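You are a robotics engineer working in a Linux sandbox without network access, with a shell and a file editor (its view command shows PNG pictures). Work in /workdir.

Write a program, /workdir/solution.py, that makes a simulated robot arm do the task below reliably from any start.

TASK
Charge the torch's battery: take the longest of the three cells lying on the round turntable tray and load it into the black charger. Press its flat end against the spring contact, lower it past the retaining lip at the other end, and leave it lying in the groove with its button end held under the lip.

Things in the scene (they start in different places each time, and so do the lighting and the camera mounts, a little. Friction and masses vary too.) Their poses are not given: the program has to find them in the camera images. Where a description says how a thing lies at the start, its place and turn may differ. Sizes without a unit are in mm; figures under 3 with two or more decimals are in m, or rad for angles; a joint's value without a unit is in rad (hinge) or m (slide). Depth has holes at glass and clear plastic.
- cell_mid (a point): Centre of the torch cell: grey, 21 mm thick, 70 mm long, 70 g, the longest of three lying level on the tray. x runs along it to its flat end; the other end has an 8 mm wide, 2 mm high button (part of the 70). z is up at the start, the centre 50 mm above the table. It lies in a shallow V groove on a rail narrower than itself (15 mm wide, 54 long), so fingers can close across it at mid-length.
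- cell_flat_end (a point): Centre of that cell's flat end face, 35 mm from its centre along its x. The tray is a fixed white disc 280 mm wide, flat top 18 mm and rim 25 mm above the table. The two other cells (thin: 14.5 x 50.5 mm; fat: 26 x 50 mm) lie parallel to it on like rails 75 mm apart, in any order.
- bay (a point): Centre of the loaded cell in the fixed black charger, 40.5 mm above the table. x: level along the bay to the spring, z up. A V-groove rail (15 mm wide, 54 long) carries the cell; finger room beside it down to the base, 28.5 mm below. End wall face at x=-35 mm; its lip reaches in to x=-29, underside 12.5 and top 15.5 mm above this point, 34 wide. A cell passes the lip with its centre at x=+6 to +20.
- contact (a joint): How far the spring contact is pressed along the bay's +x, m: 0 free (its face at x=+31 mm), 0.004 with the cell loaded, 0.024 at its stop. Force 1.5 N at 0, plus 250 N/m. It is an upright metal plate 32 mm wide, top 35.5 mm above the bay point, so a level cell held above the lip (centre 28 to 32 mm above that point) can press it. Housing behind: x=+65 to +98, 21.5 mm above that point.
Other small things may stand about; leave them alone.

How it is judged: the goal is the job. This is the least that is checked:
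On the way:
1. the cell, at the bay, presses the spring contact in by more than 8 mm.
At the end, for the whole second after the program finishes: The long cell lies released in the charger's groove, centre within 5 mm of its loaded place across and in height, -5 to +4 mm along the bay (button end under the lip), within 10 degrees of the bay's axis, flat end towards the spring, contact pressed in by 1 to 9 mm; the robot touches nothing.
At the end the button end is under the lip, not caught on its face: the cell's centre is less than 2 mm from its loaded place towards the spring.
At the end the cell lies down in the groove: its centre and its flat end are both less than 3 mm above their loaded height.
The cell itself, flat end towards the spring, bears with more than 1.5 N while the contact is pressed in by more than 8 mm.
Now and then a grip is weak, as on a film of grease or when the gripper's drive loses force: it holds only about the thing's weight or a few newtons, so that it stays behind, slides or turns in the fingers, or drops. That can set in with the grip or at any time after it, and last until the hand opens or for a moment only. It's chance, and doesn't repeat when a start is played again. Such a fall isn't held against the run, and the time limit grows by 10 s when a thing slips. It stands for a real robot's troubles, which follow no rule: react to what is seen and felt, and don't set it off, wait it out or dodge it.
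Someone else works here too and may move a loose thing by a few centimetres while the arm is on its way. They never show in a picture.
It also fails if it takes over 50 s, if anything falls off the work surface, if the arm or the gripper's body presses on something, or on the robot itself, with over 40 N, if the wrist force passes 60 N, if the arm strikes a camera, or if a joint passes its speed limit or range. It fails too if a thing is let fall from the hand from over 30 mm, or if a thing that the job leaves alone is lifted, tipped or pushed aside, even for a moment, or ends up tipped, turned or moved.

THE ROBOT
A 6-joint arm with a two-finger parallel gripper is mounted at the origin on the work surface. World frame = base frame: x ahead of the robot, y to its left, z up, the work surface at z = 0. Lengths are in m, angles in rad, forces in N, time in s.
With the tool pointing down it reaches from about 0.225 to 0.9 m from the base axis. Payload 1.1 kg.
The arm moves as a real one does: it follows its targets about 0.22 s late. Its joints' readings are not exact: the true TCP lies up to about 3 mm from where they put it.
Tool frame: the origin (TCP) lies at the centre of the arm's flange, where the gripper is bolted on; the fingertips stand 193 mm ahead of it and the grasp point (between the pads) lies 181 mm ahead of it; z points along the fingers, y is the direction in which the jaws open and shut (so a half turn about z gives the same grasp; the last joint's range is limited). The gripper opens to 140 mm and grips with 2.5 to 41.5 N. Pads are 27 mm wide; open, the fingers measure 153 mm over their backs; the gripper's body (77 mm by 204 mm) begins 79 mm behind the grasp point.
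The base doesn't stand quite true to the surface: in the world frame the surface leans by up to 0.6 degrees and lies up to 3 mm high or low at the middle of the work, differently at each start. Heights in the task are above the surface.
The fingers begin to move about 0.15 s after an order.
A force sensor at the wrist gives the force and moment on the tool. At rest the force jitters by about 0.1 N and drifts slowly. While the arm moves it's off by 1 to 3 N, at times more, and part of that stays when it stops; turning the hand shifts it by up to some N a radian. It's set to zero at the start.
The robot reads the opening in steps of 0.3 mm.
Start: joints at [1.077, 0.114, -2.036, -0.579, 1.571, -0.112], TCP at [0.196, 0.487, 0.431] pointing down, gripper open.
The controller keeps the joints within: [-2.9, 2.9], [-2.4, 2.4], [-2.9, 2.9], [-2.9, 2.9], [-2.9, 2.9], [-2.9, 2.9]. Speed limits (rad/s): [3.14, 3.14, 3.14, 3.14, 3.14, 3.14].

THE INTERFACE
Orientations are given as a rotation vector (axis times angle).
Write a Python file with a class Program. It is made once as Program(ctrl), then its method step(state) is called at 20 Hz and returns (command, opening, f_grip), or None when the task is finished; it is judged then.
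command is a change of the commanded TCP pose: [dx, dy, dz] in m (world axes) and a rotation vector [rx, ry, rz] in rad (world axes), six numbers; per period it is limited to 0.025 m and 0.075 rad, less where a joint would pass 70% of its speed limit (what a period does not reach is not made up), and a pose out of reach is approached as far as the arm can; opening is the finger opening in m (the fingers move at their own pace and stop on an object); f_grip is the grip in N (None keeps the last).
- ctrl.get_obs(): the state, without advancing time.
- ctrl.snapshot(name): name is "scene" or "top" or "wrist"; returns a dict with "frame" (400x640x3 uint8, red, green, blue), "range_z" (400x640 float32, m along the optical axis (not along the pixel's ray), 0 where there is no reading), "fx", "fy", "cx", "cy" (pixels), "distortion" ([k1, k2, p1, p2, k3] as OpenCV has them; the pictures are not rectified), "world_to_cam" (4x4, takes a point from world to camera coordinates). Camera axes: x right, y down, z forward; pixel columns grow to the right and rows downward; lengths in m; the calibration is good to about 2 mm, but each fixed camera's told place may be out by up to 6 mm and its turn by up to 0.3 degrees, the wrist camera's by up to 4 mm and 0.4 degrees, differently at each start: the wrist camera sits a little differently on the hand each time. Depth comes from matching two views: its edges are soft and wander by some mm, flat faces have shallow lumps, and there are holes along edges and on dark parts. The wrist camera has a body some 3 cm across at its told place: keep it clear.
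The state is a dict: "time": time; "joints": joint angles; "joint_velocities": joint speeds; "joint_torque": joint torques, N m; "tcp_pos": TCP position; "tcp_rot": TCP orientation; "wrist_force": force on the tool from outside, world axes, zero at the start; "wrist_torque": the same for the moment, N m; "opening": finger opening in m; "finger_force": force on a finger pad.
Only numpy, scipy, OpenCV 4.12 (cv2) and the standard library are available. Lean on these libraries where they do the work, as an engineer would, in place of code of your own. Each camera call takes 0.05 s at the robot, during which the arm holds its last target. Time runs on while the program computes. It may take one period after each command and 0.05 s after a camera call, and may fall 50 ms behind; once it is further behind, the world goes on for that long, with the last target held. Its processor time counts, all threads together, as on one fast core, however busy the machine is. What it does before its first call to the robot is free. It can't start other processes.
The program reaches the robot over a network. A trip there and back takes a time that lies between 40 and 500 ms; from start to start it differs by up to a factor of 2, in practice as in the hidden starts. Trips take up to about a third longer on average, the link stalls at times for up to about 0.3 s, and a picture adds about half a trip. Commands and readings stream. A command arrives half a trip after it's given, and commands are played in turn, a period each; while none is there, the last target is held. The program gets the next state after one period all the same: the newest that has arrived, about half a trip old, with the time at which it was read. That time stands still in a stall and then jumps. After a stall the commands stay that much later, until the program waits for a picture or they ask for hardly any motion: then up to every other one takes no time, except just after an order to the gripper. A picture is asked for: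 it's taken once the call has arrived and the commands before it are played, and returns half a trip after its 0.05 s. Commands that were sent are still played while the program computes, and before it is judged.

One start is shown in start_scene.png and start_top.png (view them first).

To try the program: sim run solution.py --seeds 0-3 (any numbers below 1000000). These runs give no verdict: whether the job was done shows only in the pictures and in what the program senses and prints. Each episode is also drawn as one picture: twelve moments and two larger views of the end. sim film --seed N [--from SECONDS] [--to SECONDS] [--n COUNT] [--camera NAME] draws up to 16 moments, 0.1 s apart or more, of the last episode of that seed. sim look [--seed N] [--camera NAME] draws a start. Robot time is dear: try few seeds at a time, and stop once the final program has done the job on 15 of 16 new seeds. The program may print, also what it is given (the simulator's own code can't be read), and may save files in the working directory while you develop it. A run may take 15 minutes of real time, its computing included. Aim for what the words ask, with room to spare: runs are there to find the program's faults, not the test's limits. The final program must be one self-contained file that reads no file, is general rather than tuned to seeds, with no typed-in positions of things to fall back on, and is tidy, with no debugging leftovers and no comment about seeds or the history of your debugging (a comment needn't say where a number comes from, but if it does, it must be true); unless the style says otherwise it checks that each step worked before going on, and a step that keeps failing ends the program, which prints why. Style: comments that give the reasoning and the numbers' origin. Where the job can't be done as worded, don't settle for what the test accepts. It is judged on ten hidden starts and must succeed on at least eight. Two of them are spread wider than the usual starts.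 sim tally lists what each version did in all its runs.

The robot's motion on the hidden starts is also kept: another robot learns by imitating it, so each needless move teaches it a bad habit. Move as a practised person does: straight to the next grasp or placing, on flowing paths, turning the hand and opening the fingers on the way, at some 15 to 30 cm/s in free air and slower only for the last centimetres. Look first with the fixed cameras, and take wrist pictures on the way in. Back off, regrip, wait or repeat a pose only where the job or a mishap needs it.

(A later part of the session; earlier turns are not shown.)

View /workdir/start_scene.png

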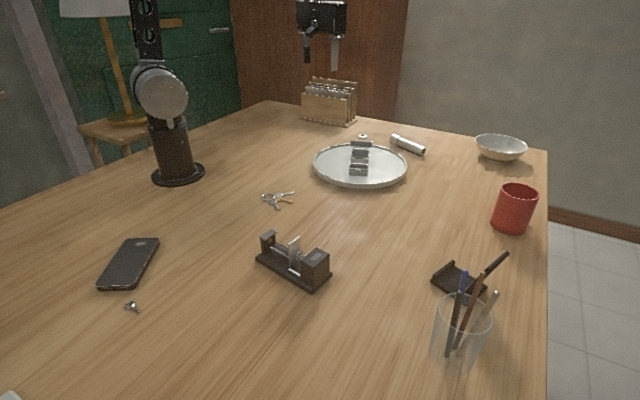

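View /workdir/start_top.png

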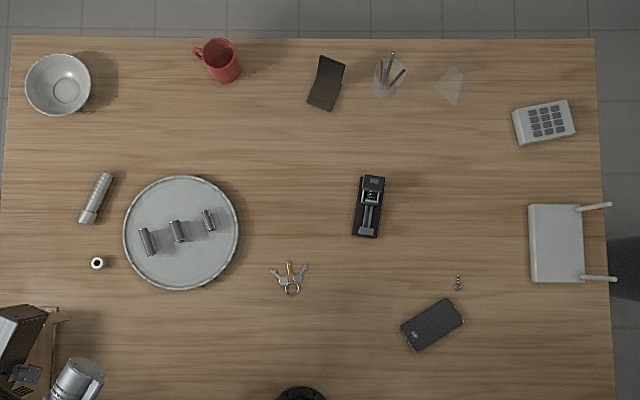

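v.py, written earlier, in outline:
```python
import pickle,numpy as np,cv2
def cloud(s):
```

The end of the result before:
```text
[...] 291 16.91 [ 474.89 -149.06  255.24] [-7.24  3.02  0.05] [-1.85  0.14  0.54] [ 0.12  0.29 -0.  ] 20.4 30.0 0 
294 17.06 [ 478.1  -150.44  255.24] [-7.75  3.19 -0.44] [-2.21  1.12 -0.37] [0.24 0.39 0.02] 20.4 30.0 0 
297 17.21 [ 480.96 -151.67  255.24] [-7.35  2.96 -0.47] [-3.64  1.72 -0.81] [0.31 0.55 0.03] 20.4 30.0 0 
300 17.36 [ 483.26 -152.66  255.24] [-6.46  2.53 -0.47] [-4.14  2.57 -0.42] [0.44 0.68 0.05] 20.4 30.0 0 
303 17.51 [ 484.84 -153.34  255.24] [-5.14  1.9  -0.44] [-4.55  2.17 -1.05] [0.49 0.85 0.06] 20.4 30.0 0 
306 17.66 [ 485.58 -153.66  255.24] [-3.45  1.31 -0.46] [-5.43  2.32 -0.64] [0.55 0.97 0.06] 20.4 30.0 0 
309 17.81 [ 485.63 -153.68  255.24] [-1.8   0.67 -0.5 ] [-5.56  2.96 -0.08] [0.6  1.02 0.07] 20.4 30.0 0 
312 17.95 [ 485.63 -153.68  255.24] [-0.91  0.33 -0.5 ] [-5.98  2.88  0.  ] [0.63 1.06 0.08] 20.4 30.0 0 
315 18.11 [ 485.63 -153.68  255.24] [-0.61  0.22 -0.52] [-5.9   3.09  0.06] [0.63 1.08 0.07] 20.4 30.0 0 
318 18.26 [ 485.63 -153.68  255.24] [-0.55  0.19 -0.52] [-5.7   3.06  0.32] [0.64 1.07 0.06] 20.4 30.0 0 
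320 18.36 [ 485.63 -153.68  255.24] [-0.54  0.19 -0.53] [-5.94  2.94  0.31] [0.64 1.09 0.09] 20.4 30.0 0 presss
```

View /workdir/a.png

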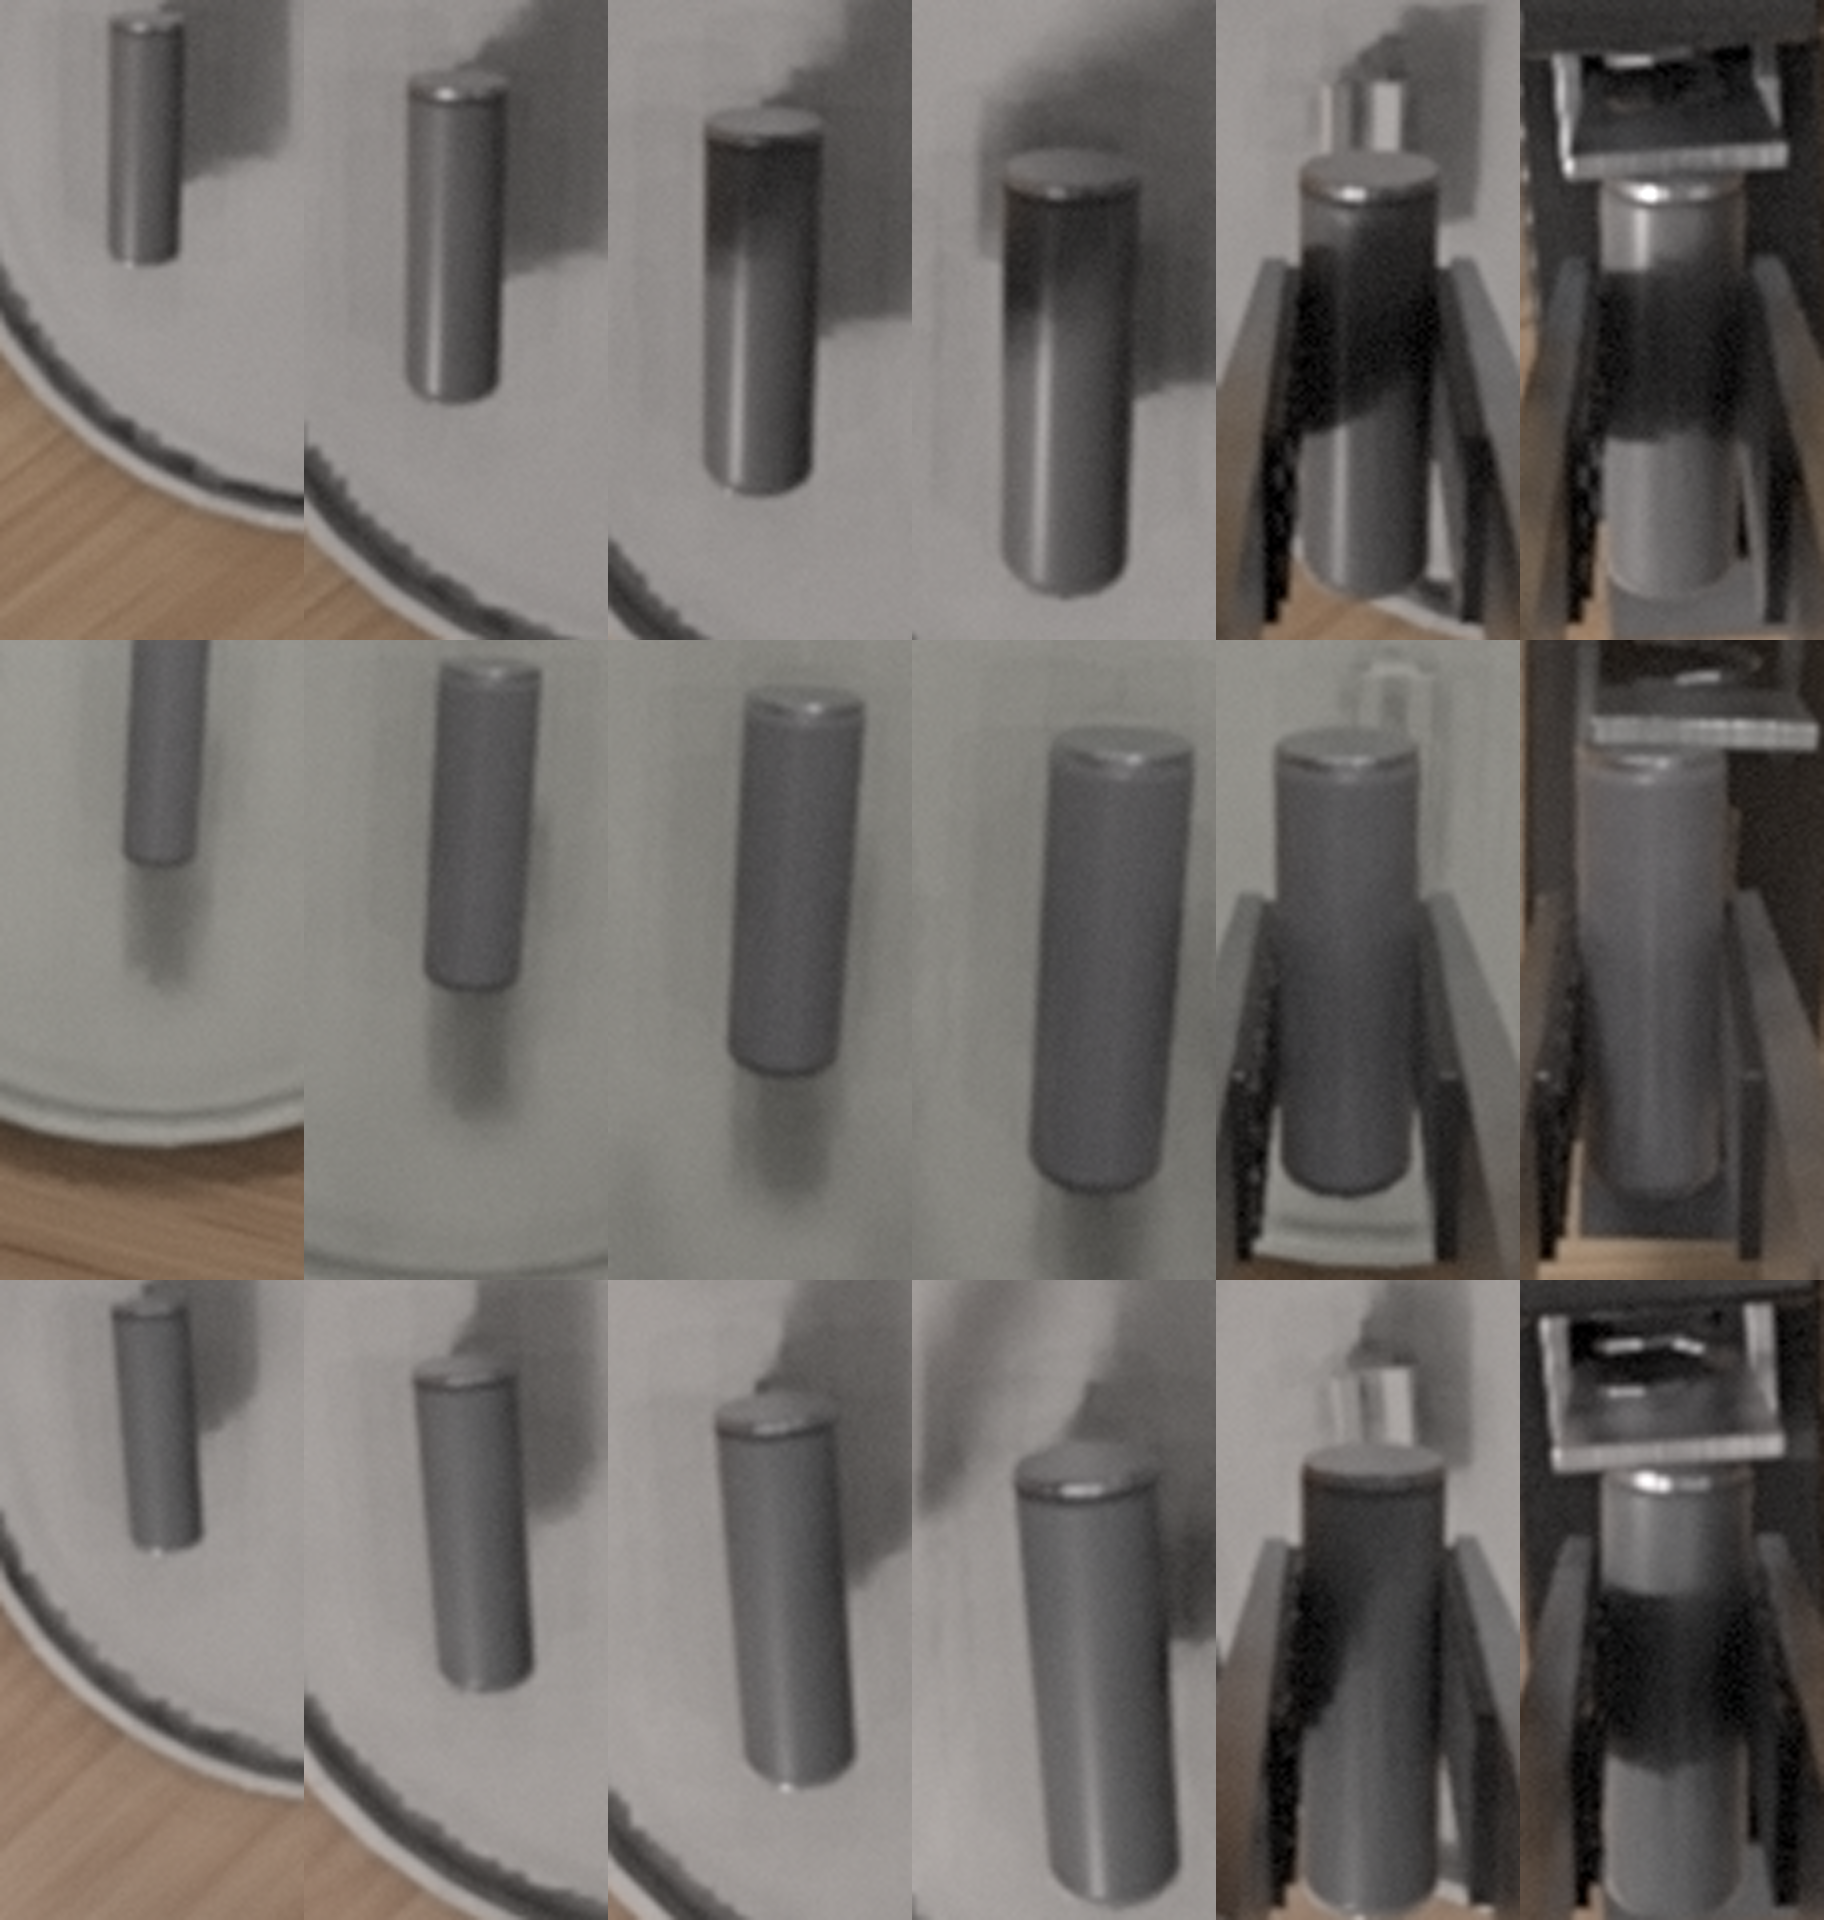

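```bash
cd /workdir; cat > v5.py <<'E'
from v import *
from scipy.spatial.transform import Rotation as R
np.set_printoptions(precision=2,suppress=True,linewidth=200)
def T_(st):
    T=np.eye(4);T[:3,:3]=R.from_rotvec(st['tcp_rot']).as_matrix();T[:3,3]=st['tcp_pos'];return T
def scat(P,a,b,ra,rb,c=None,s=5):
    im=np.zeros((int((rb[1]-rb[0])*s),int((ra[1]-ra[0])*s),3),np.uint8)
    for g in range(int(np.ceil(ra[0]/10))*10,ra[1],10): im[:,int((g-ra[0])*s)]=90 if g==0 else 40
    for g in range(int(np.ceil(rb[0]/10))*10,rb[1],10): im[int((g-rb[0])*s)]=90 if g==0 else 40
    u=((P[:,a]-ra[0])*s).astype(int);v=((P[:,b]-rb[0])*s).astype(int);k=(u>=0)&(v>=0)&(u<im.shape[1])&(v<im.shape[0])
    im[v[k],u[k]]=255; return im
if __name__=='__main__':
  rows=[]
  for i in range(3):
    log,pics,o=pickle.load(open(f'data/q{i}.pkl','rb'))
    P={t:s for t,s,st,n in pics}
    X=np.linalg.inv(T_(log[0][0]))@np.linalg.inv(P['start']['world_to_cam'])
    r=[]
    for t in ('start','c120','lifted'):
        s=dict(P[t]); s['world_to_cam']=np.linalg.inv(X); W=cloud(s).reshape(-1,3)*1e3; W=W[W[:,2]<205]; W[:,2]-=181
        r+=[scat(W,1,2,(-90,90) if t=='start' else (-45,45),(-100,20),s=3),scat(W,0,2,(-45,45),(-100,20),s=3)]
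    rows.append(np.hstack(r))
  cv2.imwrite('a.png',np.vstack(rows))
E
python3 v5.py
```

View /workdir/a.png

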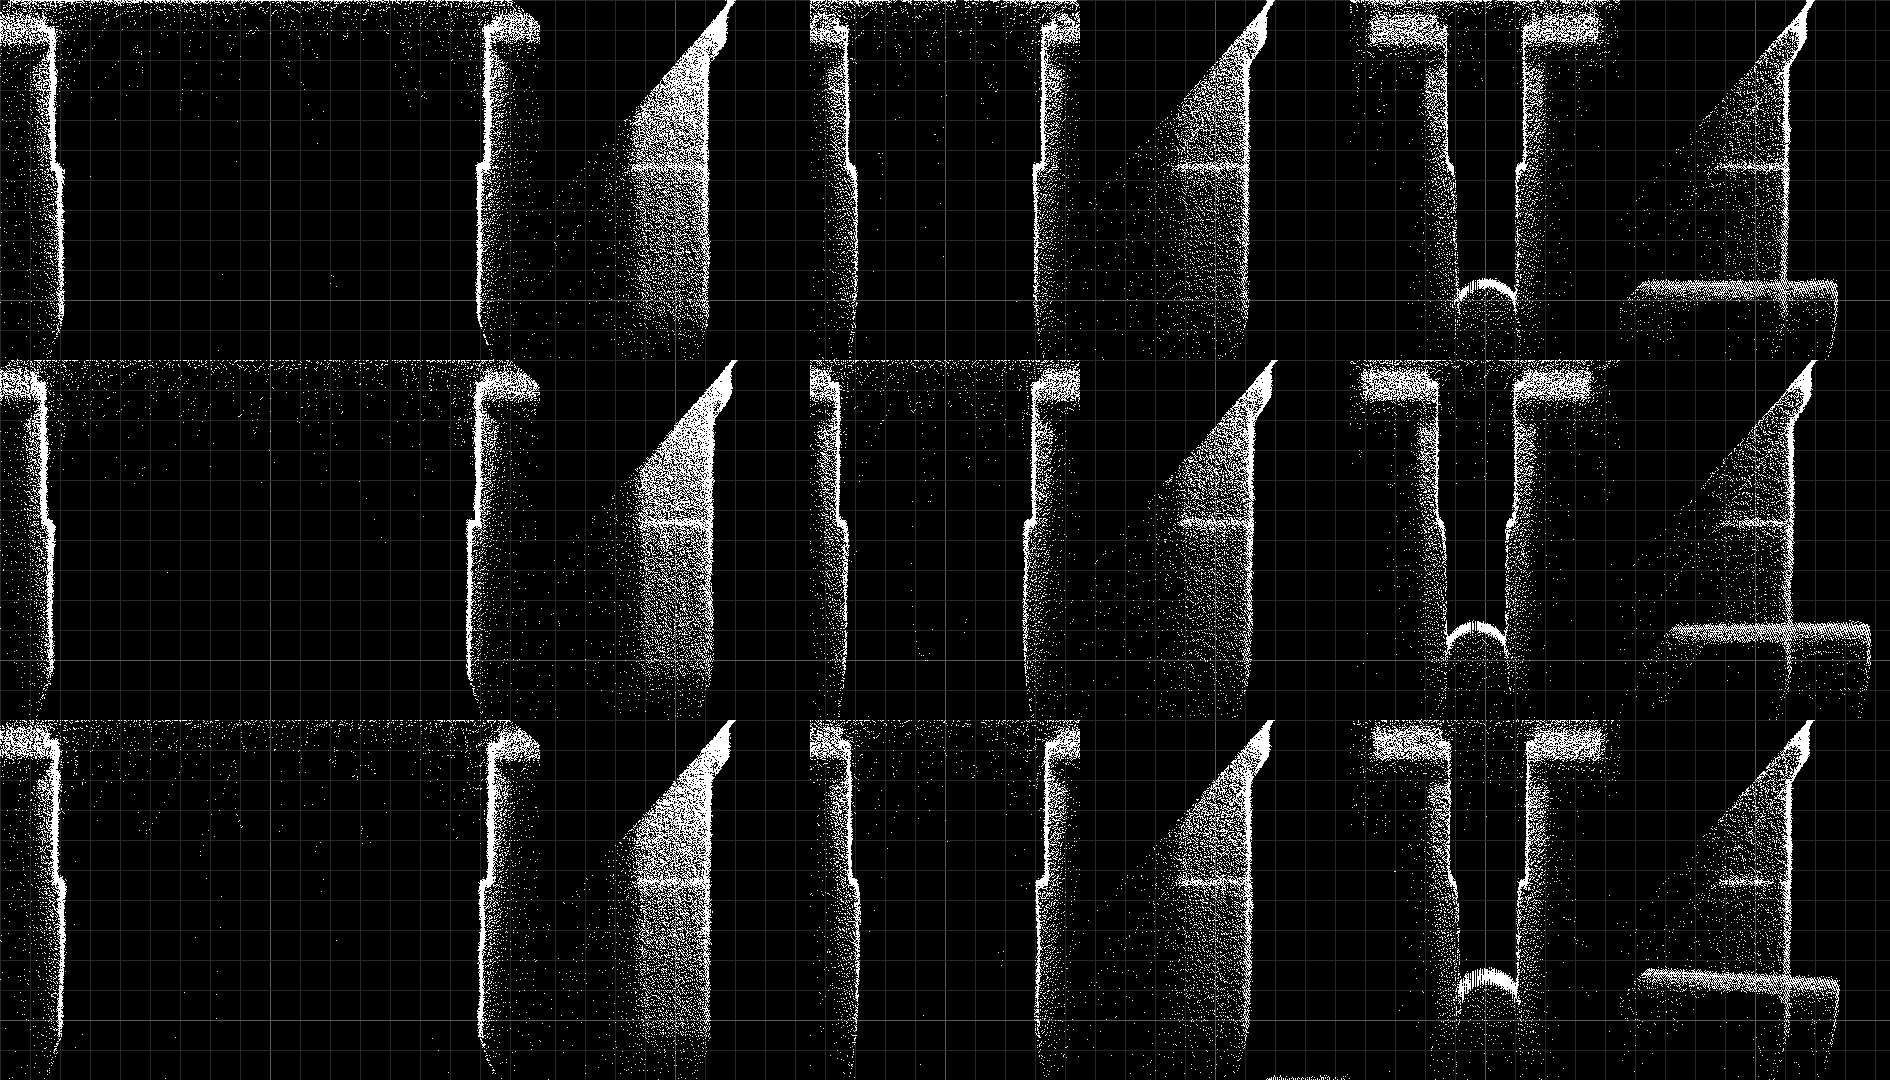

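```bash
cd /workdir; cat > v6.py <<'E'
from v5 import *
def ortho(s,T,z,xr=(-70,120),yr=(-50,50),sc=4):
    x,y=np.meshgrid(np.arange(xr[0],xr[1],1/sc),np.arange(yr[0],yr[1],1/sc))
    P=np.stack([x,y,x*0+z],-1).reshape(-1,3)/1e3; M=s['world_to_cam']@T
    K=np.array([[s['fx'],0,s['cx']],[0,s['fy'],s['cy']],[0,0,1]])
    uv=cv2.projectPoints(P@M[:3,:3].T+M[:3,3],np.zeros(3),np.zeros(3),K,s['distortion'])[0].reshape(*x.shape,2).astype(np.float32)
    return cv2.remap(s['frame'][...,::-1].copy(),uv[...,0],uv[...,1],cv2.INTER_CUBIC)
rows=[]
for i in range(3):
    log,pics,o=pickle.load(open(f'data/q{i}.pkl','rb'))
    P={t:s for t,s,st,n in pics}
    r=[cv2.resize(P[t]['frame'][60:300,250:400,::-1],None,fx=2.6,fy=2.6,interpolation=cv2.INTER_CUBIC) for t in('b140','b100','b70')]
    b,e=o['bay']; T=np.eye(4); T[:2,:2]=[[e[0],-e[1]],[e[1],e[0]]]; T[:2,3]=b; T[2,3]=o['plane']@[*b,1]+.0405
    W=(cloud(P['b100']).reshape(-1,3)-T[:3,3])@T[:3,:3]*1e3; W=W[(np.abs(W[:,1])<45)&(W[:,2]<45)]; W[:,2]*=-1
    a=np.vstack([scat(W,0,2,(-60,120),(-45,50),s=4),scat(W[W[:,0]>0],1,2,(-90,90),(-45,50),s=4)])
    r.append(cv2.resize(a,(720,624))); rows.append(np.hstack(r))
cv2.imwrite('a.png',np.vstack(rows))
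E
python3 v6.py
```

View /workdir/a.png

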